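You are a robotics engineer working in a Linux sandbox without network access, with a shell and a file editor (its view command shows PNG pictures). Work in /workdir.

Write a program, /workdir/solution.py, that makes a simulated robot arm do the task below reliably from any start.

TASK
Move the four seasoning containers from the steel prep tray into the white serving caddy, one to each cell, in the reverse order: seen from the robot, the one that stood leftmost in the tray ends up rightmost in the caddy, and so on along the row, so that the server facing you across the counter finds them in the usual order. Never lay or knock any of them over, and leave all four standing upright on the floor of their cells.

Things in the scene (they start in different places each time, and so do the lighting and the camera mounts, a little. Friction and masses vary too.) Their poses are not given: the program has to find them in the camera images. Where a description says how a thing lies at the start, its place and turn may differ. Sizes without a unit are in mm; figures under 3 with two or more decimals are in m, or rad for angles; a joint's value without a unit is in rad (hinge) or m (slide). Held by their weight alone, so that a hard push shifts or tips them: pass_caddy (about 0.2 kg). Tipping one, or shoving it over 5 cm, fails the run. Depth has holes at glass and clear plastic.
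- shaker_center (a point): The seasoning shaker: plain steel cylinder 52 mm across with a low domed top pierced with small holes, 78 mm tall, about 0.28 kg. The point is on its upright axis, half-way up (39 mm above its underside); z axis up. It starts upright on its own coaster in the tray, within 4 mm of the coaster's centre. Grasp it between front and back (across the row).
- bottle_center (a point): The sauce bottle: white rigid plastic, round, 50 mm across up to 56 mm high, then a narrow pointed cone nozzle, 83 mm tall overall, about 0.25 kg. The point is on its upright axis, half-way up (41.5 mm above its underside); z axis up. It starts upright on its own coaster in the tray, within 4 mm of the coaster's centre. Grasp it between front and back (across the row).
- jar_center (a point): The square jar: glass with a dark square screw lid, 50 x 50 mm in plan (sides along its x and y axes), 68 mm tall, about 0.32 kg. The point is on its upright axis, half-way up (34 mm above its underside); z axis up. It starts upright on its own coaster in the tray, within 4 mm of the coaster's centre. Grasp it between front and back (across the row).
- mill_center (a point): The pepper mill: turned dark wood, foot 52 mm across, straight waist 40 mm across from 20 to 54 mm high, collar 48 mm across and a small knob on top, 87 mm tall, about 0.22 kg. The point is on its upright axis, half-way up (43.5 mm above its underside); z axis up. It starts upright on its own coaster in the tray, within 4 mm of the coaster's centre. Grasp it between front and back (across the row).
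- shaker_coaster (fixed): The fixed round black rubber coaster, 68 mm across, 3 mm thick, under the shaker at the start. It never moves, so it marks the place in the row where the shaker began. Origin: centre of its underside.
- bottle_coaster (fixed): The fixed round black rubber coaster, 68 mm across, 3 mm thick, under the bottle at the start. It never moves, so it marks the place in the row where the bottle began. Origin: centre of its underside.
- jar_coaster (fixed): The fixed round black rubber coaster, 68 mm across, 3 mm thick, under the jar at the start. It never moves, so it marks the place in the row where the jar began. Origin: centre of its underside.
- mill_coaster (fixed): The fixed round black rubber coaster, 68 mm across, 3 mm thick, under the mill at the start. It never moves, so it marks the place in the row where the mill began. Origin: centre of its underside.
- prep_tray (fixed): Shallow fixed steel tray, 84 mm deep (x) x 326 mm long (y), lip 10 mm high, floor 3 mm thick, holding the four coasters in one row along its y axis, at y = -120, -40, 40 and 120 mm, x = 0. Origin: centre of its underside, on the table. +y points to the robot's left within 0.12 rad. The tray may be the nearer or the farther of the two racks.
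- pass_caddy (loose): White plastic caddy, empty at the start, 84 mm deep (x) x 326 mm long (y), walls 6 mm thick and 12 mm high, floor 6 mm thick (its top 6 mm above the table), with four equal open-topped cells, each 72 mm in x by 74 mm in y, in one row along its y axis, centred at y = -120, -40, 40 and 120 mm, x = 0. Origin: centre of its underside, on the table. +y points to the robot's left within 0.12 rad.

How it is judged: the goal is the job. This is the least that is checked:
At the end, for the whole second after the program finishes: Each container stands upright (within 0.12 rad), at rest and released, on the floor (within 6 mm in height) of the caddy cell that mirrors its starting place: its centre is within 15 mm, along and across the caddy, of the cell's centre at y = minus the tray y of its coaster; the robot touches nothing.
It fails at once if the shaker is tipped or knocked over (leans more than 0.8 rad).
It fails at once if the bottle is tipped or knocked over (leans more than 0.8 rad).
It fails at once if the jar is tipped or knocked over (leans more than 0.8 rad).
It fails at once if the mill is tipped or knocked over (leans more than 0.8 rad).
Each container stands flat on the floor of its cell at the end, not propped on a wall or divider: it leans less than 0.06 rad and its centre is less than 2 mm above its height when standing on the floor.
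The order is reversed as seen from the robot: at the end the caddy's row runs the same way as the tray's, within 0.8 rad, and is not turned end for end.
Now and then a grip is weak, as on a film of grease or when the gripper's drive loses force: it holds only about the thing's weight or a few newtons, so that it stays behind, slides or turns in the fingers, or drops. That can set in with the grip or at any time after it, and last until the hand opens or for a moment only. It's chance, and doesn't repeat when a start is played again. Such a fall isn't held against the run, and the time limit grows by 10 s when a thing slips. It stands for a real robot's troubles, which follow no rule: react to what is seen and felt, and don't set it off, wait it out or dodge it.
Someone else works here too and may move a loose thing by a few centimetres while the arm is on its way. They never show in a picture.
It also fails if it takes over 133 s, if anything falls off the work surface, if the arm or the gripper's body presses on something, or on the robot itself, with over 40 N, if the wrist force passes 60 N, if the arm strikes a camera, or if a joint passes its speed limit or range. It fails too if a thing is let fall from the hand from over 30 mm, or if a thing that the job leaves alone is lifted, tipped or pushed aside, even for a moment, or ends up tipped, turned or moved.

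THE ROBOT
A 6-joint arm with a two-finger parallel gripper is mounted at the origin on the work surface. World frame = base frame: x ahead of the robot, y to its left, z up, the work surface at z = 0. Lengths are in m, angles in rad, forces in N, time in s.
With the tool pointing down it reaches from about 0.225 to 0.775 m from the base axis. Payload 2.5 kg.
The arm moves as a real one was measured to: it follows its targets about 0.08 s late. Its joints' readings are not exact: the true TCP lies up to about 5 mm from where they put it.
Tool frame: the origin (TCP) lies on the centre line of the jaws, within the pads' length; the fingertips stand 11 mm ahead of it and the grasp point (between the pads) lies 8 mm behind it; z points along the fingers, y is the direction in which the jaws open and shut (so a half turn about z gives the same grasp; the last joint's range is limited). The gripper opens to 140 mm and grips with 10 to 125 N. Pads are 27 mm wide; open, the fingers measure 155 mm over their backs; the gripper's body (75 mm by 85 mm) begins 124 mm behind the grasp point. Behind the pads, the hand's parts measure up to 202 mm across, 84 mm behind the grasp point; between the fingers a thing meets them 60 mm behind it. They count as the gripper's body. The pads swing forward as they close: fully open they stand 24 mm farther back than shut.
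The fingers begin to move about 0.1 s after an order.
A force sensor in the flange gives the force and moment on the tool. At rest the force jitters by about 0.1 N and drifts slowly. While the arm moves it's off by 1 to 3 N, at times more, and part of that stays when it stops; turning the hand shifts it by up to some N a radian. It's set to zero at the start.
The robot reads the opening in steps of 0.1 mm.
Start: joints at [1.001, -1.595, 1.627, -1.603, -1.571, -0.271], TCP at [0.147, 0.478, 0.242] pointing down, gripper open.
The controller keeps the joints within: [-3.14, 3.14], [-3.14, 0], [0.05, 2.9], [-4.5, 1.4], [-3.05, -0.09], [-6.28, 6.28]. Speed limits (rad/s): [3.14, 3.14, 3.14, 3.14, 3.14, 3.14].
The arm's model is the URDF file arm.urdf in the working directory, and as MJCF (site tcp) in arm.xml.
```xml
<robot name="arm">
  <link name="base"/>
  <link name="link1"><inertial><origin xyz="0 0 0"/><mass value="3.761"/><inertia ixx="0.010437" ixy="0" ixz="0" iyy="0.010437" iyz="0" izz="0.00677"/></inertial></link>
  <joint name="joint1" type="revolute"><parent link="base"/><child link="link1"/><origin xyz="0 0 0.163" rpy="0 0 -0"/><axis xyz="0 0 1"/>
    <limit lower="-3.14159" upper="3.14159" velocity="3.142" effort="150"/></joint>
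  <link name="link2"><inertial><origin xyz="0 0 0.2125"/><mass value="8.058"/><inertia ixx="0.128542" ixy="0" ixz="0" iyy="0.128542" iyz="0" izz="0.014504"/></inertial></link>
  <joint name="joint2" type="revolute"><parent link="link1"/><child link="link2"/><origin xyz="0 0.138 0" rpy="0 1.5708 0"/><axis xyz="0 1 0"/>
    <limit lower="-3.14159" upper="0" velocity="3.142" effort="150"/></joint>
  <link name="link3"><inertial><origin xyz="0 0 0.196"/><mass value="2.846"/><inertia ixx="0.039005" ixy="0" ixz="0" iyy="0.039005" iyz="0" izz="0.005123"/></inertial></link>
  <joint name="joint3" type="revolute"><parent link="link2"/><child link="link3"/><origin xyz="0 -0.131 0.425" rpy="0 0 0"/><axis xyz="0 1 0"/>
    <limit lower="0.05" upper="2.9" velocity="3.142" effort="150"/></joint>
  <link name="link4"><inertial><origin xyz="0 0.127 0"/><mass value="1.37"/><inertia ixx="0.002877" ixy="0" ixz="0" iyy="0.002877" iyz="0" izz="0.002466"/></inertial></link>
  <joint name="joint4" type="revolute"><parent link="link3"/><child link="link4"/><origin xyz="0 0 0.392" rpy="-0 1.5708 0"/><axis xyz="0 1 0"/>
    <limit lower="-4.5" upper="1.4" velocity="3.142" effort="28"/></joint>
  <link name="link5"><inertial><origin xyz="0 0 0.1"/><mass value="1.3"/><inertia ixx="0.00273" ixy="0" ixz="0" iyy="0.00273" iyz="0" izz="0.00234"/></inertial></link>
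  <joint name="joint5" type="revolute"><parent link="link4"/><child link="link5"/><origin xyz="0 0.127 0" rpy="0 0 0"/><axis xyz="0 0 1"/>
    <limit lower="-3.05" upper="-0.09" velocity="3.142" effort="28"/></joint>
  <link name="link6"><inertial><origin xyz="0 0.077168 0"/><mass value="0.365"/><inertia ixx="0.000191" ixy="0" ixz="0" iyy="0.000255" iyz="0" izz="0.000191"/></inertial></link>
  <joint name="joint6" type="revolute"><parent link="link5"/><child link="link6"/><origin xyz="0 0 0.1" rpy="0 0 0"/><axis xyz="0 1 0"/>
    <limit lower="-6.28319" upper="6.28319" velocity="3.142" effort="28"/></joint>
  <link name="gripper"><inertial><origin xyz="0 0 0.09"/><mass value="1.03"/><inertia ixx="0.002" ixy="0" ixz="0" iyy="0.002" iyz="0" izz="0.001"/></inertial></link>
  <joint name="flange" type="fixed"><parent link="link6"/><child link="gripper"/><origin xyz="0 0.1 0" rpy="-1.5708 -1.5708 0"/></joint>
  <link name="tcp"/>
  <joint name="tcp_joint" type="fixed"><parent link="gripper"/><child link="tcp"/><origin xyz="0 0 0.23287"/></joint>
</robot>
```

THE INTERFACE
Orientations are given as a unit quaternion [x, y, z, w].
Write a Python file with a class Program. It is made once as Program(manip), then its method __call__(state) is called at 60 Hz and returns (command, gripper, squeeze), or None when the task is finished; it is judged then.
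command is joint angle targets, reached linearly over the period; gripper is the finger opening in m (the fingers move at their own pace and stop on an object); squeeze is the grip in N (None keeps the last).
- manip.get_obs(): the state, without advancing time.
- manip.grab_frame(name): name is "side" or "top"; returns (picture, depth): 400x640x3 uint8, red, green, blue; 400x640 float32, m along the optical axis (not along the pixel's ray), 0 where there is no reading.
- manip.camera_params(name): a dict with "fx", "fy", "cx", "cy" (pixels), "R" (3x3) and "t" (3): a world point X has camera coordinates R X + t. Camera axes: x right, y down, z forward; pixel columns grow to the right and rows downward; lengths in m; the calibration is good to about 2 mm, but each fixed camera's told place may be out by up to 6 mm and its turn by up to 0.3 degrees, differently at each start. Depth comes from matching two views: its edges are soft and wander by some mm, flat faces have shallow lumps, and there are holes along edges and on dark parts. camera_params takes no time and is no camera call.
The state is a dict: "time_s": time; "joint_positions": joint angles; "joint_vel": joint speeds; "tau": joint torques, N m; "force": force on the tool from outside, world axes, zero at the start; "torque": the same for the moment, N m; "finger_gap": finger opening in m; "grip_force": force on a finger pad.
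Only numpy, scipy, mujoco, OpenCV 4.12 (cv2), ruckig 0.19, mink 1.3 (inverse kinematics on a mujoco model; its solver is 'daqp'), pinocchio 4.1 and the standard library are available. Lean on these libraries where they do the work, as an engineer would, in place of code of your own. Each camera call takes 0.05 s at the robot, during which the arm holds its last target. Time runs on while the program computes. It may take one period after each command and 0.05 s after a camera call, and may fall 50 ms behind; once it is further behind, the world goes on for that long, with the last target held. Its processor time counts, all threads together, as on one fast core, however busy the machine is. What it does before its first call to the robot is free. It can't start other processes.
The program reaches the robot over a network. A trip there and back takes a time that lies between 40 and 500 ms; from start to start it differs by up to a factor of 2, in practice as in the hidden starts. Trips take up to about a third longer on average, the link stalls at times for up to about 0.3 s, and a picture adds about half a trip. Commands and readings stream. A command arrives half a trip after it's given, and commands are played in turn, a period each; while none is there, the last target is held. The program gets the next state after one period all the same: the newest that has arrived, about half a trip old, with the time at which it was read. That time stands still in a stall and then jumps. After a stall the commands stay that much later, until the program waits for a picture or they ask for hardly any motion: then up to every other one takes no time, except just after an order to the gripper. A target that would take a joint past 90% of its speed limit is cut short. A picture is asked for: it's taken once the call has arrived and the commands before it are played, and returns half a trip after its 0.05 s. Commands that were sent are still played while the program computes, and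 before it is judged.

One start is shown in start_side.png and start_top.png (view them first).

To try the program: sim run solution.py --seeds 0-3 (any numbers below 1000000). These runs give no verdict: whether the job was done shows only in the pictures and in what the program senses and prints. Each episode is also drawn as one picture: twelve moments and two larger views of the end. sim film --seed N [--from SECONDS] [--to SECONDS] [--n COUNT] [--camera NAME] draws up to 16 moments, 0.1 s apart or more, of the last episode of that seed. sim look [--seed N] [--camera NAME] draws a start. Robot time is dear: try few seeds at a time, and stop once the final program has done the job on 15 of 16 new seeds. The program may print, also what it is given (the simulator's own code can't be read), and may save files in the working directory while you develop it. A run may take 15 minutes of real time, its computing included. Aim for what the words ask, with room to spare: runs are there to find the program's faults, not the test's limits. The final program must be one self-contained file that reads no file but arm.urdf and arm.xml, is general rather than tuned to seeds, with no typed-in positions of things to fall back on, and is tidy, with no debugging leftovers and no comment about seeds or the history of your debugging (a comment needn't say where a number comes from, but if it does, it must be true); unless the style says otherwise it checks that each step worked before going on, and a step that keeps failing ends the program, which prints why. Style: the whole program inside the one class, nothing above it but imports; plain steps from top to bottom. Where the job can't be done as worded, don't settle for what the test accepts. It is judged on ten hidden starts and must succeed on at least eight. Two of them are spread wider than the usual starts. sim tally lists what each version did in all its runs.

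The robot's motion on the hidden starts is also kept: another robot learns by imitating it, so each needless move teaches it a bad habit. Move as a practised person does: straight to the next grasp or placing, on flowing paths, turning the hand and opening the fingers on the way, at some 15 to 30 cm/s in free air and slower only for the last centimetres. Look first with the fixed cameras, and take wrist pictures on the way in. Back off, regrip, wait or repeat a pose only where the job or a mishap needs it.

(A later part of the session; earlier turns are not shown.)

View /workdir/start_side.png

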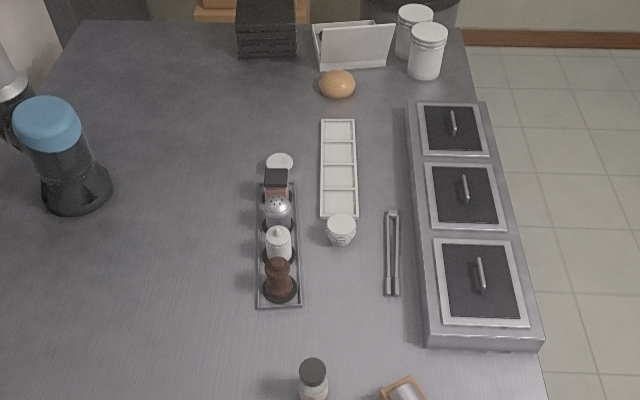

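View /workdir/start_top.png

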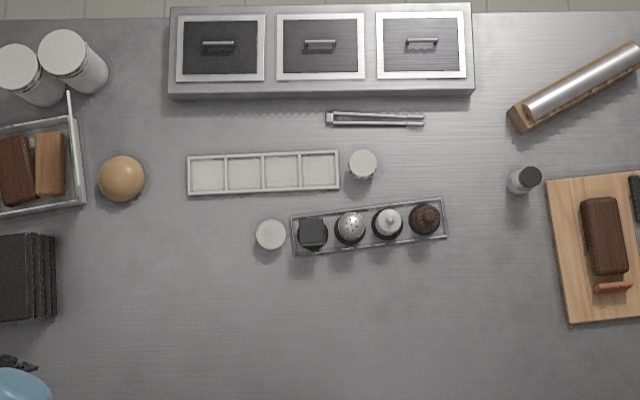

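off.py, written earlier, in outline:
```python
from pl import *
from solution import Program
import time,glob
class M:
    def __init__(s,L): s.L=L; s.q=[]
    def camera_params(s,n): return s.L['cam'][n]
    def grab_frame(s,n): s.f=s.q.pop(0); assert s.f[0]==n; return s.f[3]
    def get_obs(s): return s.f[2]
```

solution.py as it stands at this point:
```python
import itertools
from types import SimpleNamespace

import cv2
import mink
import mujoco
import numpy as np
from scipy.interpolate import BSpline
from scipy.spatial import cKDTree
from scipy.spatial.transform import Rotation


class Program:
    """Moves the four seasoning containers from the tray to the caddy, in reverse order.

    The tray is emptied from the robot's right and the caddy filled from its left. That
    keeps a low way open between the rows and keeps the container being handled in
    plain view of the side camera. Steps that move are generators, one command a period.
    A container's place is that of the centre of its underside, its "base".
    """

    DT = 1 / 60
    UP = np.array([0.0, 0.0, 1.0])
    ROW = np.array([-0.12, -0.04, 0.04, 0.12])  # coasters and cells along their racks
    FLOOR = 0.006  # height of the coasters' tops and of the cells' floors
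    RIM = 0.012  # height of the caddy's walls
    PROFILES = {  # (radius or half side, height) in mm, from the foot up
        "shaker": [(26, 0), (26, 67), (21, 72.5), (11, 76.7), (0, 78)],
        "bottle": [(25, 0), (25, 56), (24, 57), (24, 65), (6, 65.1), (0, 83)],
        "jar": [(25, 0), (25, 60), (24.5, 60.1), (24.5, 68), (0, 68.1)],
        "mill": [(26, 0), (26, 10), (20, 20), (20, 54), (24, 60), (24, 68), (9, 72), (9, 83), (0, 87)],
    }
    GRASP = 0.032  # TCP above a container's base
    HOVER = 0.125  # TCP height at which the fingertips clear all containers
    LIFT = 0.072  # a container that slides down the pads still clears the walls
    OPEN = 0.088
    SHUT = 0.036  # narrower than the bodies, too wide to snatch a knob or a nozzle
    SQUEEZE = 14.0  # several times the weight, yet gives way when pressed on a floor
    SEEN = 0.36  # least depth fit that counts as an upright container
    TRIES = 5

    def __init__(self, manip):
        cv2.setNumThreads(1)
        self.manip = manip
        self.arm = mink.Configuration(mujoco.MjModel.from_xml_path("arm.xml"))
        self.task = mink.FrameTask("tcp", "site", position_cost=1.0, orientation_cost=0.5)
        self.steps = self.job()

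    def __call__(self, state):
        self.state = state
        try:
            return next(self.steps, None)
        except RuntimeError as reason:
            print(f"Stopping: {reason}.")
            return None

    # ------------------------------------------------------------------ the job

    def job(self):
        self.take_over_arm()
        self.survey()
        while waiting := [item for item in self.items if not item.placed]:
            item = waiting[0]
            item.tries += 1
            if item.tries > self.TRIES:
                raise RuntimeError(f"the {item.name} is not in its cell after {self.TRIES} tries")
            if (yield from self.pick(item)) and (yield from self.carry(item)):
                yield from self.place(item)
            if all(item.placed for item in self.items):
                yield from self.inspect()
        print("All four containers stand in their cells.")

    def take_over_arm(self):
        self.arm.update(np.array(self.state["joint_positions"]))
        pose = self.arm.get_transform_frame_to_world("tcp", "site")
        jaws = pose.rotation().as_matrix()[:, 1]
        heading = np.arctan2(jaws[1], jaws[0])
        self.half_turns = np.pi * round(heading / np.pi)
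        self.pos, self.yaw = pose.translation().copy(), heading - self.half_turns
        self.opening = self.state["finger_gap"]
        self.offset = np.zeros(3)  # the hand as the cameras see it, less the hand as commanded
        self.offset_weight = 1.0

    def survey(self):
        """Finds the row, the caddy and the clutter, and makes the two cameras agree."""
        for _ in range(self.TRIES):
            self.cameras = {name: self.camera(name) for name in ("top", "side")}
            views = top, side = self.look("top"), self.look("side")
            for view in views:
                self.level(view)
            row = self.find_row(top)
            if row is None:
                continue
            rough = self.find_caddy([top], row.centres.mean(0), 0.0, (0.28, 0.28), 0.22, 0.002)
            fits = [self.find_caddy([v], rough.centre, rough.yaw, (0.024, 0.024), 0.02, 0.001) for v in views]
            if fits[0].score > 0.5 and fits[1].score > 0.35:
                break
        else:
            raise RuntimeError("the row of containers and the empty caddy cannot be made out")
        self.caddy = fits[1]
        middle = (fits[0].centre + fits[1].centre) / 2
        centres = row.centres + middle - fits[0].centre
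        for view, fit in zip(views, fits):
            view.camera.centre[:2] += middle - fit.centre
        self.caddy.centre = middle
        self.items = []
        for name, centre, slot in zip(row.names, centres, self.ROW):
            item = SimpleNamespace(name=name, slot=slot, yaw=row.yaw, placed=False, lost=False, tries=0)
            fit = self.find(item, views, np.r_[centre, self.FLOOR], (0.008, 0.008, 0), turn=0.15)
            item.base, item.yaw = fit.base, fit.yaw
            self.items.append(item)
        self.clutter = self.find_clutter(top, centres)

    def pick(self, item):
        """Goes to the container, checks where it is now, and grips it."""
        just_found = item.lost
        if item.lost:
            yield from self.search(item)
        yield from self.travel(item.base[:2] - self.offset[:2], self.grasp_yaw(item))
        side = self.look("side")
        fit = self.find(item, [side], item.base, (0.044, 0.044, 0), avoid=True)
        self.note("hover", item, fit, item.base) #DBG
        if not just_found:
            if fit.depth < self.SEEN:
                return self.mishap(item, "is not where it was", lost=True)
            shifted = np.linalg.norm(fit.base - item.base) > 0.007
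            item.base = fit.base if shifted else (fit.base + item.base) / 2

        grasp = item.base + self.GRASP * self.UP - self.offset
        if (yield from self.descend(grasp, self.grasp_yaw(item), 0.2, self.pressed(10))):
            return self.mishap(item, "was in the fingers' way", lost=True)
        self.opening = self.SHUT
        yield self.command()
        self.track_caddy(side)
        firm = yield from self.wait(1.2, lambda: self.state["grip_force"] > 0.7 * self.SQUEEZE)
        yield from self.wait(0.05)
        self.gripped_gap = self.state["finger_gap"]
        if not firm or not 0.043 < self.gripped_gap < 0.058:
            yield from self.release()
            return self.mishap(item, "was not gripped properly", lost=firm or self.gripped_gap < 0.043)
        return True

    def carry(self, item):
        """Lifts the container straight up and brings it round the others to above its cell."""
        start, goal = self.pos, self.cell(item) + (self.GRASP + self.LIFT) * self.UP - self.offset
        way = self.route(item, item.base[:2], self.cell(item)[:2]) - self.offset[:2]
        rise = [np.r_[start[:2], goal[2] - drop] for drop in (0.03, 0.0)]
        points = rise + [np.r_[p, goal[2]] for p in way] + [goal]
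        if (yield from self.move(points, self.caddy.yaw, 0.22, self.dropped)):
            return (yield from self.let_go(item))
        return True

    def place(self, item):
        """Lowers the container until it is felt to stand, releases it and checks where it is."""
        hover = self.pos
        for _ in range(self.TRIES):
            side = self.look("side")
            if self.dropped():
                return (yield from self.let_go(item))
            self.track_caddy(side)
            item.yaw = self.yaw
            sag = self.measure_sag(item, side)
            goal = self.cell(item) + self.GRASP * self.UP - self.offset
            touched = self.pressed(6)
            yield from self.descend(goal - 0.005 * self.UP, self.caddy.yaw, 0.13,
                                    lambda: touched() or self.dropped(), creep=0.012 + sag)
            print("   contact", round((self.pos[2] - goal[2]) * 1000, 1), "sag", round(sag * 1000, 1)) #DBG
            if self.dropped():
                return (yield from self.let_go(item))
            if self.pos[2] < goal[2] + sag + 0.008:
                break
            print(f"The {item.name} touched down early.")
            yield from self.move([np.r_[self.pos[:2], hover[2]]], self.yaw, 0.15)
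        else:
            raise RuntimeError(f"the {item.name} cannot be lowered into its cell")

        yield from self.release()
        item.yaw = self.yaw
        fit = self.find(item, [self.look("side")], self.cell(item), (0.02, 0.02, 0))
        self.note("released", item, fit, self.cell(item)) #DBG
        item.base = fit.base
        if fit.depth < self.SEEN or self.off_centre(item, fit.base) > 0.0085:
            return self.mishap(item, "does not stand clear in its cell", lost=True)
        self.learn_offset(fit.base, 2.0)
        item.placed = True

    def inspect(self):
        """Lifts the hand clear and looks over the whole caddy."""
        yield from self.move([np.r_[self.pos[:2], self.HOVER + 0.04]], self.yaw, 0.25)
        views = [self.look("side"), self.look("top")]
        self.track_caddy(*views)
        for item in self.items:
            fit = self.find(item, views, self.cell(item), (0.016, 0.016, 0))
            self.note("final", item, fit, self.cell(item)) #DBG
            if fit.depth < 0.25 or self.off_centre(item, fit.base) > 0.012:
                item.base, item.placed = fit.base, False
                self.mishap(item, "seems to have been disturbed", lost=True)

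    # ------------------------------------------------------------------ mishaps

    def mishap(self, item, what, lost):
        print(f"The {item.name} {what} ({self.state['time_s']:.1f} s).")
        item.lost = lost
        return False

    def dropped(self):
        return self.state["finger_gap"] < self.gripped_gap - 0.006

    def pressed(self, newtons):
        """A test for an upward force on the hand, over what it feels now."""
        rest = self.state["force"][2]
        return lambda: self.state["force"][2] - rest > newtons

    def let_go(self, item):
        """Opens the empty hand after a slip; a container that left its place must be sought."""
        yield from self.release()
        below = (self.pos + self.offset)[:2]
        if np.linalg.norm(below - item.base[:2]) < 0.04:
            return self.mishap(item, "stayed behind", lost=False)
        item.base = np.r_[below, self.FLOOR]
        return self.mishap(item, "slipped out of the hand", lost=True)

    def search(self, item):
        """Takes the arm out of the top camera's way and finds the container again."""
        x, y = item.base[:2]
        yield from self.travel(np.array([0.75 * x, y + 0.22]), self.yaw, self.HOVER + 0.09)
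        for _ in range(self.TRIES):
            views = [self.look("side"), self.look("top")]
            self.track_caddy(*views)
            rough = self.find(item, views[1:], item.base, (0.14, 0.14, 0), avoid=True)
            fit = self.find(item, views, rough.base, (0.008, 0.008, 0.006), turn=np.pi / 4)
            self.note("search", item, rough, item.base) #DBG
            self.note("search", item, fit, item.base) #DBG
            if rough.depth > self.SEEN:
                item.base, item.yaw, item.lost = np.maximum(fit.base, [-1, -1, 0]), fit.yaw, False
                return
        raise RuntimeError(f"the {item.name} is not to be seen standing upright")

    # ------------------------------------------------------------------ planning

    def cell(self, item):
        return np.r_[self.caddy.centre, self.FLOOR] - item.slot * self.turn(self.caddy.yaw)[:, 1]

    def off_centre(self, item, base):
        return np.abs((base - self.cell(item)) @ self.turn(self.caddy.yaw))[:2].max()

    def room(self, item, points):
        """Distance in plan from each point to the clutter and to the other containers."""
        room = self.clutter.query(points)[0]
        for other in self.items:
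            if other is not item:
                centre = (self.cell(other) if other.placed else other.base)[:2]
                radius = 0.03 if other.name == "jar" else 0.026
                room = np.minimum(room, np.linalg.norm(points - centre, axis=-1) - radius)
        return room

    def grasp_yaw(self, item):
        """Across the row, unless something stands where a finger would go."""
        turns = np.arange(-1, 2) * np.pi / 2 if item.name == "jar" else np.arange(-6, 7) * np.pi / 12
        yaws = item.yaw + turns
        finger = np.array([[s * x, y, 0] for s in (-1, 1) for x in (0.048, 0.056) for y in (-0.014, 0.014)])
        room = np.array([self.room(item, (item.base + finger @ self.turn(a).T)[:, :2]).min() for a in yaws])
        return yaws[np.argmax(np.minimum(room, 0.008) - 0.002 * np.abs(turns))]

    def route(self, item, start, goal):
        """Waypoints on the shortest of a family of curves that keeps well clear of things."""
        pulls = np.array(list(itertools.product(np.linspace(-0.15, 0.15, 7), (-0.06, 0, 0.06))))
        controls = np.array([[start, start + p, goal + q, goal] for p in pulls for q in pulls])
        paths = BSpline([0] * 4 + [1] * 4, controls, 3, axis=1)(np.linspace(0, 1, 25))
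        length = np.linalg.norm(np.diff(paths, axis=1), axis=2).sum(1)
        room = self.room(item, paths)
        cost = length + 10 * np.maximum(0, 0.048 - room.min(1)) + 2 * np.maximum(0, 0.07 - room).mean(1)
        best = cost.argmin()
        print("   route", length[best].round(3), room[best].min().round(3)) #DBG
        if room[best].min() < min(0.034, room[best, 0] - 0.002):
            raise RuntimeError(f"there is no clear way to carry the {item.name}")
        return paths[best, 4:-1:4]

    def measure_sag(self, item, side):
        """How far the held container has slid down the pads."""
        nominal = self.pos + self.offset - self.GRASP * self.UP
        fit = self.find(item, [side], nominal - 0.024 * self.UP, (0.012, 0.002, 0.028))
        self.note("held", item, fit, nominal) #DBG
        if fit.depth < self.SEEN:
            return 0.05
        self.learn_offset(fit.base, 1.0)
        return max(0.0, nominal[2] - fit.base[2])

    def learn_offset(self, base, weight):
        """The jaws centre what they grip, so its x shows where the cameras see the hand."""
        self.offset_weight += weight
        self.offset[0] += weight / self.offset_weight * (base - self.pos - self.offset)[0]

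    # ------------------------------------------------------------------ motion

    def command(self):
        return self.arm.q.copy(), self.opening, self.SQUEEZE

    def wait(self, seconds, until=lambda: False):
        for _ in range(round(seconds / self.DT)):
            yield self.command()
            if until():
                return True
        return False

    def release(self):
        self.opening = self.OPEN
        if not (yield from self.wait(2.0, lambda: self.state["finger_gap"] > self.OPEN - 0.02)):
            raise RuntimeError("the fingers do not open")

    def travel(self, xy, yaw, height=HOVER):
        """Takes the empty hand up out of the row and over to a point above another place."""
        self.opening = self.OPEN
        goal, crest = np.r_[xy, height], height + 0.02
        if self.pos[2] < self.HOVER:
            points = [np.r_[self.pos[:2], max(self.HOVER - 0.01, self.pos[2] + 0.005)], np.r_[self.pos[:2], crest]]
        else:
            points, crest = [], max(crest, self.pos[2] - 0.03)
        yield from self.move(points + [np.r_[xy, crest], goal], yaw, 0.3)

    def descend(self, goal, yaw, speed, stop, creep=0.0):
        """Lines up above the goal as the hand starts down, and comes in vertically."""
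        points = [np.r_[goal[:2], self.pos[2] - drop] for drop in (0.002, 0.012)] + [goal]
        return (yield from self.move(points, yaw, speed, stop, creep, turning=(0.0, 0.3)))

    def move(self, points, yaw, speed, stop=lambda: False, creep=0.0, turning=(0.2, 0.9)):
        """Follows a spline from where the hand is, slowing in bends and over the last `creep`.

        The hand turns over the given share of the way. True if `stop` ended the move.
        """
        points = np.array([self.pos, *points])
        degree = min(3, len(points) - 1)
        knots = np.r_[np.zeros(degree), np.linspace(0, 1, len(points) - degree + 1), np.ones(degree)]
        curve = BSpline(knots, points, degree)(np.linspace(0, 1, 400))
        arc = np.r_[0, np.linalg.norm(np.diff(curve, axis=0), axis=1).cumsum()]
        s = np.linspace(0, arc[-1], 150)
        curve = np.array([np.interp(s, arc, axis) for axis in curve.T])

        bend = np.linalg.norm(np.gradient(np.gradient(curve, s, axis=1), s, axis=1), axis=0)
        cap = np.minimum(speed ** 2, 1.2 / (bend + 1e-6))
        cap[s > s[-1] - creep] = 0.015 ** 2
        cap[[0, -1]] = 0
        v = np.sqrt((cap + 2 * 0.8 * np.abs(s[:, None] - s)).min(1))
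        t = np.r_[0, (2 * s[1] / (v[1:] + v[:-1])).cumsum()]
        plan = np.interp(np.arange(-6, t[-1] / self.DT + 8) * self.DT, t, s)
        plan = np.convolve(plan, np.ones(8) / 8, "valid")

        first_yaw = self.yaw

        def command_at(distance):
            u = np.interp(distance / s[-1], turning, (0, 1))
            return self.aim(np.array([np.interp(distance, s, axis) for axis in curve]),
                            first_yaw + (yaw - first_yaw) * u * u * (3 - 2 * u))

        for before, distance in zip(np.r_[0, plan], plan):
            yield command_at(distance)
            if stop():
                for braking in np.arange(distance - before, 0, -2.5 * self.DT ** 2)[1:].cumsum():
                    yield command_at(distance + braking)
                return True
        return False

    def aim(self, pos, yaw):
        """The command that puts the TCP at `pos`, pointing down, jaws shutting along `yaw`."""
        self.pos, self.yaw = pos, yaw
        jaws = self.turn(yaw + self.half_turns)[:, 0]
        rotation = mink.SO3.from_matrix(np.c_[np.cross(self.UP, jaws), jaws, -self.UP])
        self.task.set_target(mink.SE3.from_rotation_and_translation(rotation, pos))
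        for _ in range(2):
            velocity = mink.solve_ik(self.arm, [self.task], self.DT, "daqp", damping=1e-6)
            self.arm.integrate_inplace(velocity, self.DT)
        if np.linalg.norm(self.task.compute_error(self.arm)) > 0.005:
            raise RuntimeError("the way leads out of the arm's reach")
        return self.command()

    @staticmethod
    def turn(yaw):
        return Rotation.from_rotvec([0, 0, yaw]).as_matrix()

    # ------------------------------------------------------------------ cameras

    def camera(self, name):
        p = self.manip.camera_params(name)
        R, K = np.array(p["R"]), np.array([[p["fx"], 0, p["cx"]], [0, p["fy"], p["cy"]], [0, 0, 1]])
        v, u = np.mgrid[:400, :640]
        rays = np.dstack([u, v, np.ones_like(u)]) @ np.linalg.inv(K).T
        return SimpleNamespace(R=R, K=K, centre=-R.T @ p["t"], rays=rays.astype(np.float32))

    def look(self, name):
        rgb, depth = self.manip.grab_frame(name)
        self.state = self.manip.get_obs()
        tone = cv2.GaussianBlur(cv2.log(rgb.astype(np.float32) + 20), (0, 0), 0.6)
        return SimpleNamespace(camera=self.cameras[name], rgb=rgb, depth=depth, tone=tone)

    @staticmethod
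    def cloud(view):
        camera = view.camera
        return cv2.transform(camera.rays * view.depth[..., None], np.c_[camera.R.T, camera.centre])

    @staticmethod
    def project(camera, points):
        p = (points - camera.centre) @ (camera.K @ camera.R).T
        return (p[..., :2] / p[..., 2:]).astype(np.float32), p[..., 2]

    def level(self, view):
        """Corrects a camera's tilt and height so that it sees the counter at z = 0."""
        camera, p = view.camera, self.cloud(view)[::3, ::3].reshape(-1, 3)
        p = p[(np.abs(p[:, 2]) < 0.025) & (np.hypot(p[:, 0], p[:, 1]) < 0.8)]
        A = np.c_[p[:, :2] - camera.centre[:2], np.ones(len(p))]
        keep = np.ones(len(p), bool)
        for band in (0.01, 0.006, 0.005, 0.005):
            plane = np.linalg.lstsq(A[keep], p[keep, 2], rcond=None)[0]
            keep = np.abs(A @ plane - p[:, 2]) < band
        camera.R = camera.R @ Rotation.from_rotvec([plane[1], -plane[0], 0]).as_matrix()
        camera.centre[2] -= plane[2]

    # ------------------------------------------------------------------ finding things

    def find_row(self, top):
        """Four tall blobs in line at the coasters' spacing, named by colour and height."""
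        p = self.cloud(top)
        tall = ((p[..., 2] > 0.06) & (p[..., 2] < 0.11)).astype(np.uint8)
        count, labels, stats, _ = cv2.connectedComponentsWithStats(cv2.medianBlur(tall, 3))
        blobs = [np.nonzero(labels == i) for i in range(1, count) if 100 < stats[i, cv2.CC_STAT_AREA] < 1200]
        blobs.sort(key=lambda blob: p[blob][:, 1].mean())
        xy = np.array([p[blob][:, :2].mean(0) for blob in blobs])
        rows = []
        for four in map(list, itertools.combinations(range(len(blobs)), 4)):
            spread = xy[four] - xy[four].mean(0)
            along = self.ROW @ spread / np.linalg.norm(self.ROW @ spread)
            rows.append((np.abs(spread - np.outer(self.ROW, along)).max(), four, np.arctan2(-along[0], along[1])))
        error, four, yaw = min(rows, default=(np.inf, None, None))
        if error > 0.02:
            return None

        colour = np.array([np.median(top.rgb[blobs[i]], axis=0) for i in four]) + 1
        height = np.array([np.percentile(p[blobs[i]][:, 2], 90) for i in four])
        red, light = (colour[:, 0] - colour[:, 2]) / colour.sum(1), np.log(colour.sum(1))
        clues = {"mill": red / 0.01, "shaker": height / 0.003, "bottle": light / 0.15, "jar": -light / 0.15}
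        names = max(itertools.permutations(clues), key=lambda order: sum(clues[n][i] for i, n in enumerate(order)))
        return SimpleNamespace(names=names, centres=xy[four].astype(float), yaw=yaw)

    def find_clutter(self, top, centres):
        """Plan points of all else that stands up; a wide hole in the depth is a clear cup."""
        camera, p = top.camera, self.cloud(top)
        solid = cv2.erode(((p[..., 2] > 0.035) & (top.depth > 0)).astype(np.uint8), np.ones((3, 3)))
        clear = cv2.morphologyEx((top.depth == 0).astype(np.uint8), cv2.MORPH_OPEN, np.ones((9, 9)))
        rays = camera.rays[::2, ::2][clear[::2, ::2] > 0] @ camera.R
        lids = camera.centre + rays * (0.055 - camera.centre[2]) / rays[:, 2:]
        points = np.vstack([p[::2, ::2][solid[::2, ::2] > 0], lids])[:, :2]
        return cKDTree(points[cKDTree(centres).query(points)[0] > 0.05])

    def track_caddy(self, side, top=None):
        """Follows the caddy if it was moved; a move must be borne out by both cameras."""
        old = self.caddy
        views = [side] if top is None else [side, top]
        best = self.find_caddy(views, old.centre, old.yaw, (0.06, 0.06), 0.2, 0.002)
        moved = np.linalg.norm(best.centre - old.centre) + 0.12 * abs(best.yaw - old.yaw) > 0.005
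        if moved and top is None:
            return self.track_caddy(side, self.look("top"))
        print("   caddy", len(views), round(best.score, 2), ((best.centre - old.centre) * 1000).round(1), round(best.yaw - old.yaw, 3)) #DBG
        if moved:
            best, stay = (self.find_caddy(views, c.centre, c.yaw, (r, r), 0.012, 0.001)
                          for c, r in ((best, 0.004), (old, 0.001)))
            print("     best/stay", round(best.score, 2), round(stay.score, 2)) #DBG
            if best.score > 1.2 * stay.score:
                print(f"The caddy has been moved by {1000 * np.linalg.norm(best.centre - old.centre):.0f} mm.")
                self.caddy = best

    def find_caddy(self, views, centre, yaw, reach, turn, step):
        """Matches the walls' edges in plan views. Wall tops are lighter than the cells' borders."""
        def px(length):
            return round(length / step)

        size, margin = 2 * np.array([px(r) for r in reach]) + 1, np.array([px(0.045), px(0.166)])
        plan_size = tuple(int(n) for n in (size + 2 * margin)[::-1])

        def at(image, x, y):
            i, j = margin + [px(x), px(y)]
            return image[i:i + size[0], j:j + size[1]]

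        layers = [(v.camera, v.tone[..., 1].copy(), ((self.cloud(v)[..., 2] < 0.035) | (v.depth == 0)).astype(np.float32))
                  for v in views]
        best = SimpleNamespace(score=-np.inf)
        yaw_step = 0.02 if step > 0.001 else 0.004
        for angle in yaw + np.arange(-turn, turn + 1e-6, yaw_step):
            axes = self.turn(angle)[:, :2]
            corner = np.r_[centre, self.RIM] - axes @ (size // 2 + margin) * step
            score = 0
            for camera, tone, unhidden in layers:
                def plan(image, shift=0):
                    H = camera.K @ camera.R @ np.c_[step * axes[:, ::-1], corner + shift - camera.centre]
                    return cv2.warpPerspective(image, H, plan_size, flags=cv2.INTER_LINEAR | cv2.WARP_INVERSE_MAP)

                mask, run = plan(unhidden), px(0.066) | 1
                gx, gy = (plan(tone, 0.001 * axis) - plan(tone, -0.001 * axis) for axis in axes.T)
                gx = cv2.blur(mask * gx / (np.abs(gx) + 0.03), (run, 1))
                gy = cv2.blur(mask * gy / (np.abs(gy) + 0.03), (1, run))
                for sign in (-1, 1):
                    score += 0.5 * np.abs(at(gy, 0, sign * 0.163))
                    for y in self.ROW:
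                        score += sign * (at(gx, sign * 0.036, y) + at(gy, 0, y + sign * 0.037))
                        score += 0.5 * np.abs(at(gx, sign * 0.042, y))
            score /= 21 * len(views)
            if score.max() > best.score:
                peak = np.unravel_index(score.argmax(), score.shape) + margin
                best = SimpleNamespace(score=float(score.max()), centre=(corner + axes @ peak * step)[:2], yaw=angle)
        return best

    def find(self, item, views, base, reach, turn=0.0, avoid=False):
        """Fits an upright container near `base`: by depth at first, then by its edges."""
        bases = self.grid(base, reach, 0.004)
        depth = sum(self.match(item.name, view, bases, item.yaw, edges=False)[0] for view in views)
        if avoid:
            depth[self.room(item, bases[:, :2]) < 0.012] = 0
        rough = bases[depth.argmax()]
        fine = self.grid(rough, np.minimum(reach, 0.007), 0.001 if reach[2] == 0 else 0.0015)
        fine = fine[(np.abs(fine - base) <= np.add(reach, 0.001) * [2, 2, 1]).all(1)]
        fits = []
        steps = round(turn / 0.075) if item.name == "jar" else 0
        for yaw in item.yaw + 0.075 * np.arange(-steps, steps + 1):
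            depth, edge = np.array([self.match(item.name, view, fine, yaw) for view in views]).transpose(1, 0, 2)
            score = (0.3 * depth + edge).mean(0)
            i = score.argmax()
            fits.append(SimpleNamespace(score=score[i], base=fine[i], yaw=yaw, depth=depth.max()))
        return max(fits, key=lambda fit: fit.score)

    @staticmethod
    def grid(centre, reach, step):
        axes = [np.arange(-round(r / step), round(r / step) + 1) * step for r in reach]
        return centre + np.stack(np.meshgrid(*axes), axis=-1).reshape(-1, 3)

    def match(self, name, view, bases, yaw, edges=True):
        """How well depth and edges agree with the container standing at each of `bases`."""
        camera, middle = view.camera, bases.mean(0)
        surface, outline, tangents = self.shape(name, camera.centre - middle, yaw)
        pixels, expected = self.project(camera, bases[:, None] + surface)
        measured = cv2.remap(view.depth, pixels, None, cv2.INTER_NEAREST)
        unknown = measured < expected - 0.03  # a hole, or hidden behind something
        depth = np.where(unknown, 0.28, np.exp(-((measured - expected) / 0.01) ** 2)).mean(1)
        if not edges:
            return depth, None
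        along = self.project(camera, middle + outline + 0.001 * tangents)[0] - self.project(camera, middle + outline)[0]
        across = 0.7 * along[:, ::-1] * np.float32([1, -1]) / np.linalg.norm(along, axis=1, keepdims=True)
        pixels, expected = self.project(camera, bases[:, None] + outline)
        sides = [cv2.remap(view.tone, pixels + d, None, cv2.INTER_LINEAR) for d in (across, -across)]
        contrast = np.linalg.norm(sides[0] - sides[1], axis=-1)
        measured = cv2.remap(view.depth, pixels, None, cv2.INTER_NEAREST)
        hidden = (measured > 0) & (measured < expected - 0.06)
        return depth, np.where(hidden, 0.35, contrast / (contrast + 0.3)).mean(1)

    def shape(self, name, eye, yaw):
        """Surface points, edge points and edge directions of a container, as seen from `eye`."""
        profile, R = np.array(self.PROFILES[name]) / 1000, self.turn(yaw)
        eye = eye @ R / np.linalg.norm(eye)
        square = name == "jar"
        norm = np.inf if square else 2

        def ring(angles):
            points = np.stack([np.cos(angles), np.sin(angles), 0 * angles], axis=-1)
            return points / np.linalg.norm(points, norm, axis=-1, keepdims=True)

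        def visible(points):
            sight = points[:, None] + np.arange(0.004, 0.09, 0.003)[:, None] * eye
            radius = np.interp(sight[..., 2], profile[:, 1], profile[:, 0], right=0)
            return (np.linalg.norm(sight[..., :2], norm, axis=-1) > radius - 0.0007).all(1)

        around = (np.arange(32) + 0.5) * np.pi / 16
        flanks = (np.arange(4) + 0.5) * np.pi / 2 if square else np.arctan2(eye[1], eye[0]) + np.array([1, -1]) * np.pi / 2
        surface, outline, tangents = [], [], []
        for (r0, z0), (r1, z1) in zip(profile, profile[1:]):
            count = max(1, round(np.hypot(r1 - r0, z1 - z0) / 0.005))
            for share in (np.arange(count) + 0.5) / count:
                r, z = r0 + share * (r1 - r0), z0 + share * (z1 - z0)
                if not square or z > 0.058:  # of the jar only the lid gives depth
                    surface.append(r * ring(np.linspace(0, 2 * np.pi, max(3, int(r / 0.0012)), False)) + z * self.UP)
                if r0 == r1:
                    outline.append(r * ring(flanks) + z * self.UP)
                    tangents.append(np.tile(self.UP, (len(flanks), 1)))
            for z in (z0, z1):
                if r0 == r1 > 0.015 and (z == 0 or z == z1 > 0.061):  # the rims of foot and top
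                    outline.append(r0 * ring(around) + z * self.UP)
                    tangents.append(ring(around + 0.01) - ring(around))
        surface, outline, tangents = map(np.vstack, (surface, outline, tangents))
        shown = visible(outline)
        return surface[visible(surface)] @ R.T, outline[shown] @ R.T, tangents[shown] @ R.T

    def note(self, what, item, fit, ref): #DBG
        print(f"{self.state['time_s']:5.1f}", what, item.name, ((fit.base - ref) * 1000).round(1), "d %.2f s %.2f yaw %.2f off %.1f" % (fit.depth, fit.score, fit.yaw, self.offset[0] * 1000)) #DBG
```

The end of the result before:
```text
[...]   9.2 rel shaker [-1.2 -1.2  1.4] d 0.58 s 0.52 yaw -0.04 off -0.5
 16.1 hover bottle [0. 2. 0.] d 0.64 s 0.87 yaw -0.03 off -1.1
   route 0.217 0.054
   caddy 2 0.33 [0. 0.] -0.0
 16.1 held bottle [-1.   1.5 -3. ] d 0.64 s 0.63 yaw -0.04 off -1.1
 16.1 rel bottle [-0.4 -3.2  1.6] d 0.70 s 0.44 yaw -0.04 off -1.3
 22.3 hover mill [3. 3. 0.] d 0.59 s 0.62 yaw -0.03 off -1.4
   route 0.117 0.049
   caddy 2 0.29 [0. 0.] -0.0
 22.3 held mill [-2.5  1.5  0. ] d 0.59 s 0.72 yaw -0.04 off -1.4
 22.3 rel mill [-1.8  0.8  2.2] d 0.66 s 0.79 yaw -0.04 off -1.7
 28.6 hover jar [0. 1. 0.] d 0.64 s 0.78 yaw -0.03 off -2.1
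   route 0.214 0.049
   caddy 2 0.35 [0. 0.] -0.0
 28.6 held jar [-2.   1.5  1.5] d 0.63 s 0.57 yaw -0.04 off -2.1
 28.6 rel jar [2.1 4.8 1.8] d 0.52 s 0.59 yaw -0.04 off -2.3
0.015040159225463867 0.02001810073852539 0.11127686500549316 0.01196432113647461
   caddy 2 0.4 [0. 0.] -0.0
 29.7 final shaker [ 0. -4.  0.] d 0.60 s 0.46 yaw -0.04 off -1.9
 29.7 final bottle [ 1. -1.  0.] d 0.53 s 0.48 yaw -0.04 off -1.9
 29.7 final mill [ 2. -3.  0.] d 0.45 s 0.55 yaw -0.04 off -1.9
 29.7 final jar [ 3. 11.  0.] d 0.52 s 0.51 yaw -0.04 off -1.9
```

```bash
cd /workdir; cat > t3.py <<'E'
from off import *
import solution,re
np.set_printoptions(precision=1,suppress=True,linewidth=200)
src=open('solution.py').read()
S=[setup(n) for n in ('198841','514927','298387','280472','332994','503977')]
offs=[.3,1.5,.6,-1.3,-3.,-1.5]
def variant(prof,cond,show=False):
    ns={}; exec(src.replace("(z == 0 or z == z1 > 0.061)",cond),ns); C=ns['Program']; C.PROFILES['jar']=prof
    R=[];ims=[]
    for (L,mm,p),o in zip(S,offs):
        p.__class__=C; F=L['frames'][2:]; k=[i.name for i in p.items].index('jar'); it=p.items[k]; y0=it.yaw
        def V(i): mm.q=[L['frames'][i]]; return p.look(mm.q[0][0])
        a=p.find(it,[V(0)],it.base,(.008,.008,0),turn=.15); b=p.find(it,[V(2+5*k)],it.base,(.02,.02,0))
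        it.yaw=p.caddy.yaw
        n1=fk(F[5*k+2][2]['joint_positions'])+[o/1e3,0,-.032]; h=p.find(it,[V(4+5*k)],n1-[0,0,.024],(.012,.002,.028))
        n2=fk(F[5*k+4][2]['joint_positions'])+[o/1e3,0,0]; n2[2]=.006; r=p.find(it,[V(6+5*k)],n2,(.02,.02,0)); f=p.find(it,[V(22),V(23)],n2,(.016,.016,0))
        R.append(np.r_[(b.base-a.base)[:2],(h.base-n1)[[0,2]],(r.base-n2)[:2],(f.base-n2)[:2],b.score/10,h.score/10,r.score/10]*1000)
        row=[]
        for v,ft in ((V(0),a),(V(2+5*k),b),(V(4+5*k),h),(V(6+5*k),r),(V(22),f)):
            im=cv2.resize(v.rgb[...,::-1],None,fx=5,fy=5,interpolation=cv2.INTER_CUBIC)
            for u in p.project(v.camera,p.shape('jar',v.camera.centre-ft.base,ft.yaw)[1]+ft.base)[0]: cv2.circle(im,tuple(((u+.5)*5).astype(int)),1,(0,255,0),-1)
            u=(p.project(v.camera,ft.base+[0,0,.035])[0]*5).astype(int); row.append(im[u[1]-130:u[1]+130,u[0]-130:u[0]+130])
        ims.append(np.hstack(row)); it.yaw=y0
    R=np.array(R); print(prof,'\n  rms',np.sqrt((R**2).mean(0)),'mean',R.mean(0)[:8])
    if show: cv2.imwrite('m.png',np.vstack(ims)); print(R)
c0="(z == 0 or z == z1 > 0.061)"; c1="(z == 0 or z > 0.055)"; c2="(z>0.0575 )"; c3="(z<0.005 or z>0.0575)"
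variant([(25, 0), (25, 60), (24.5, 60.1), (24.5, 68), (0, 68.1)],c0)
for r in (23,24,25):
  for h in (58,60):
    variant([(22,3),(22,57),(r,h),(r,68),(0,68.1)],c3)
variant([(22,3),(22.1,57),(24,58),(24,68),(0,68.1)],c3)
variant([(25,0),(25,57),(24,58),(24,68),(0,68.1)],c3)
variant([(22,3),(22,57),(24,58),(24,68),(0,68.1)],c3,True)
E
OMP_NUM_THREADS=1 python3 t3.py
```

View /workdir/m.png

```text
[(25, 0), (25, 60), (24.5, 60.1), (24.5, 68), (0, 68.1)] 
  rms [ 2.3  1.6  2.2  1.9  5.8  2.6  2.8  4.3 75.7 64.8 61.2] mean [ 2.   0.  -1.5 -0.6  2.3  1.  -1.   2. ]
[(22, 3), (22, 57), (23, 58), (23, 68), (0, 68.1)] 
  rms [ 3.4  4.8  2.8  1.5  1.8  6.8  1.6  2.6 75.2 69.8 66.7] mean [ 2.3 -3.8 -1.8 -0.8  0.  -2.7 -0.3  0.3]
[(22, 3), (22, 57), (23, 60), (23, 68), (0, 68.1)] 
  rms [ 2.8  4.5  3.1  1.8  1.6  4.2  1.7  3.1 74.7 68.7 68.9] mean [ 1.8 -3.8 -2.3  0.1 -0.3  0.3 -0.5  0.2]
[(22, 3), (22, 57), (24, 58), (24, 68), (0, 68.1)] 
  rms [ 2.4  3.5  2.9  1.4  2.2  8.3  1.4  2.8 75.1 69.1 67.7] mean [ 1.8 -2.8 -2.1 -0.3  0.7 -5.   0.2  0.3]
[(22, 3), (22, 57), (24, 60), (24, 68), (0, 68.1)] 
  rms [ 2.5  4.5  3.   1.5  1.5  3.6  1.4  3.  75.5 68.6 69. ] mean [ 1.8 -4.  -2.1 -0.6 -0.2  0.3  0.2  0.3]
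[(22, 3), (22, 57), (25, 58), (25, 68), (0, 68.1)] 
  rms [ 3.7  4.6  2.1  1.4  1.2  3.6  1.4  2.8 71.9 68.2 67.5] mean [ 2.5 -4.  -0.6  0.7  0.  -1.   0.  -0.2]
[(22, 3), (22, 57), (25, 60), (25, 68), (0, 68.1)] 
  rms [ 4.4  4.1  3.7  1.2  2.3  1.9  1.4  1.6 71.  67.1 67.9] mean [ 2.8 -3.2 -2.8 -0.6  1.2  0.2  0.  -0. ]
[(22, 3), (22.1, 57), (24, 58), (24, 68), (0, 68.1)] 
  rms [ 2.9  2.8  3.1  1.3  2.5  6.9  1.4  1.6 83.2 74.2 71.2] mean [ 0.8 -2.5 -2.1 -0.3  0.8 -4.2  0.2 -0.7]
[(25, 0), (25, 57), (24, 58), (24, 68), (0, 68.1)] 
  rms [ 1.6  1.9  3.2  1.   1.8  7.1  2.   1.4 78.1 66.9 61.9] mean [-0.3 -1.5 -1.6 -0.6  0.3 -3.8 -0.2 -0.2]
[(22, 3), (22, 57), (24, 58), (24, 68), (0, 68.1)] 
  rms [ 2.4  3.5  2.9  1.4  2.2  8.3  1.4  2.8 75.1 69.1 67.7] mean [ 1.8 -2.8 -2.1 -0.3  0.7 -5.   0.2  0.3]
[[  4.   -2.   -6.   -2.5   0.   -9.    0.   -1.   77.5  60.8  55.7]
 [  1.   -3.    0.5   0.    1.  -12.    0.   -2.   77.4  81.4  73.5]
 [  0.    0.   -1.5   0.    0.    3.    0.    3.   80.1  67.7  71.8]
 [  4.   -7.   -2.5   0.   -1.   -2.   -1.   -3.   65.9  59.7  69.3]
 [  1.   -3.   -2.   -1.5   5.  -13.    3.    0.   71.4  79.7  61.8]
 [  1.   -2.   -1.    2.   -1.    3.   -1.    5.   77.3  61.5  72.2]]
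```

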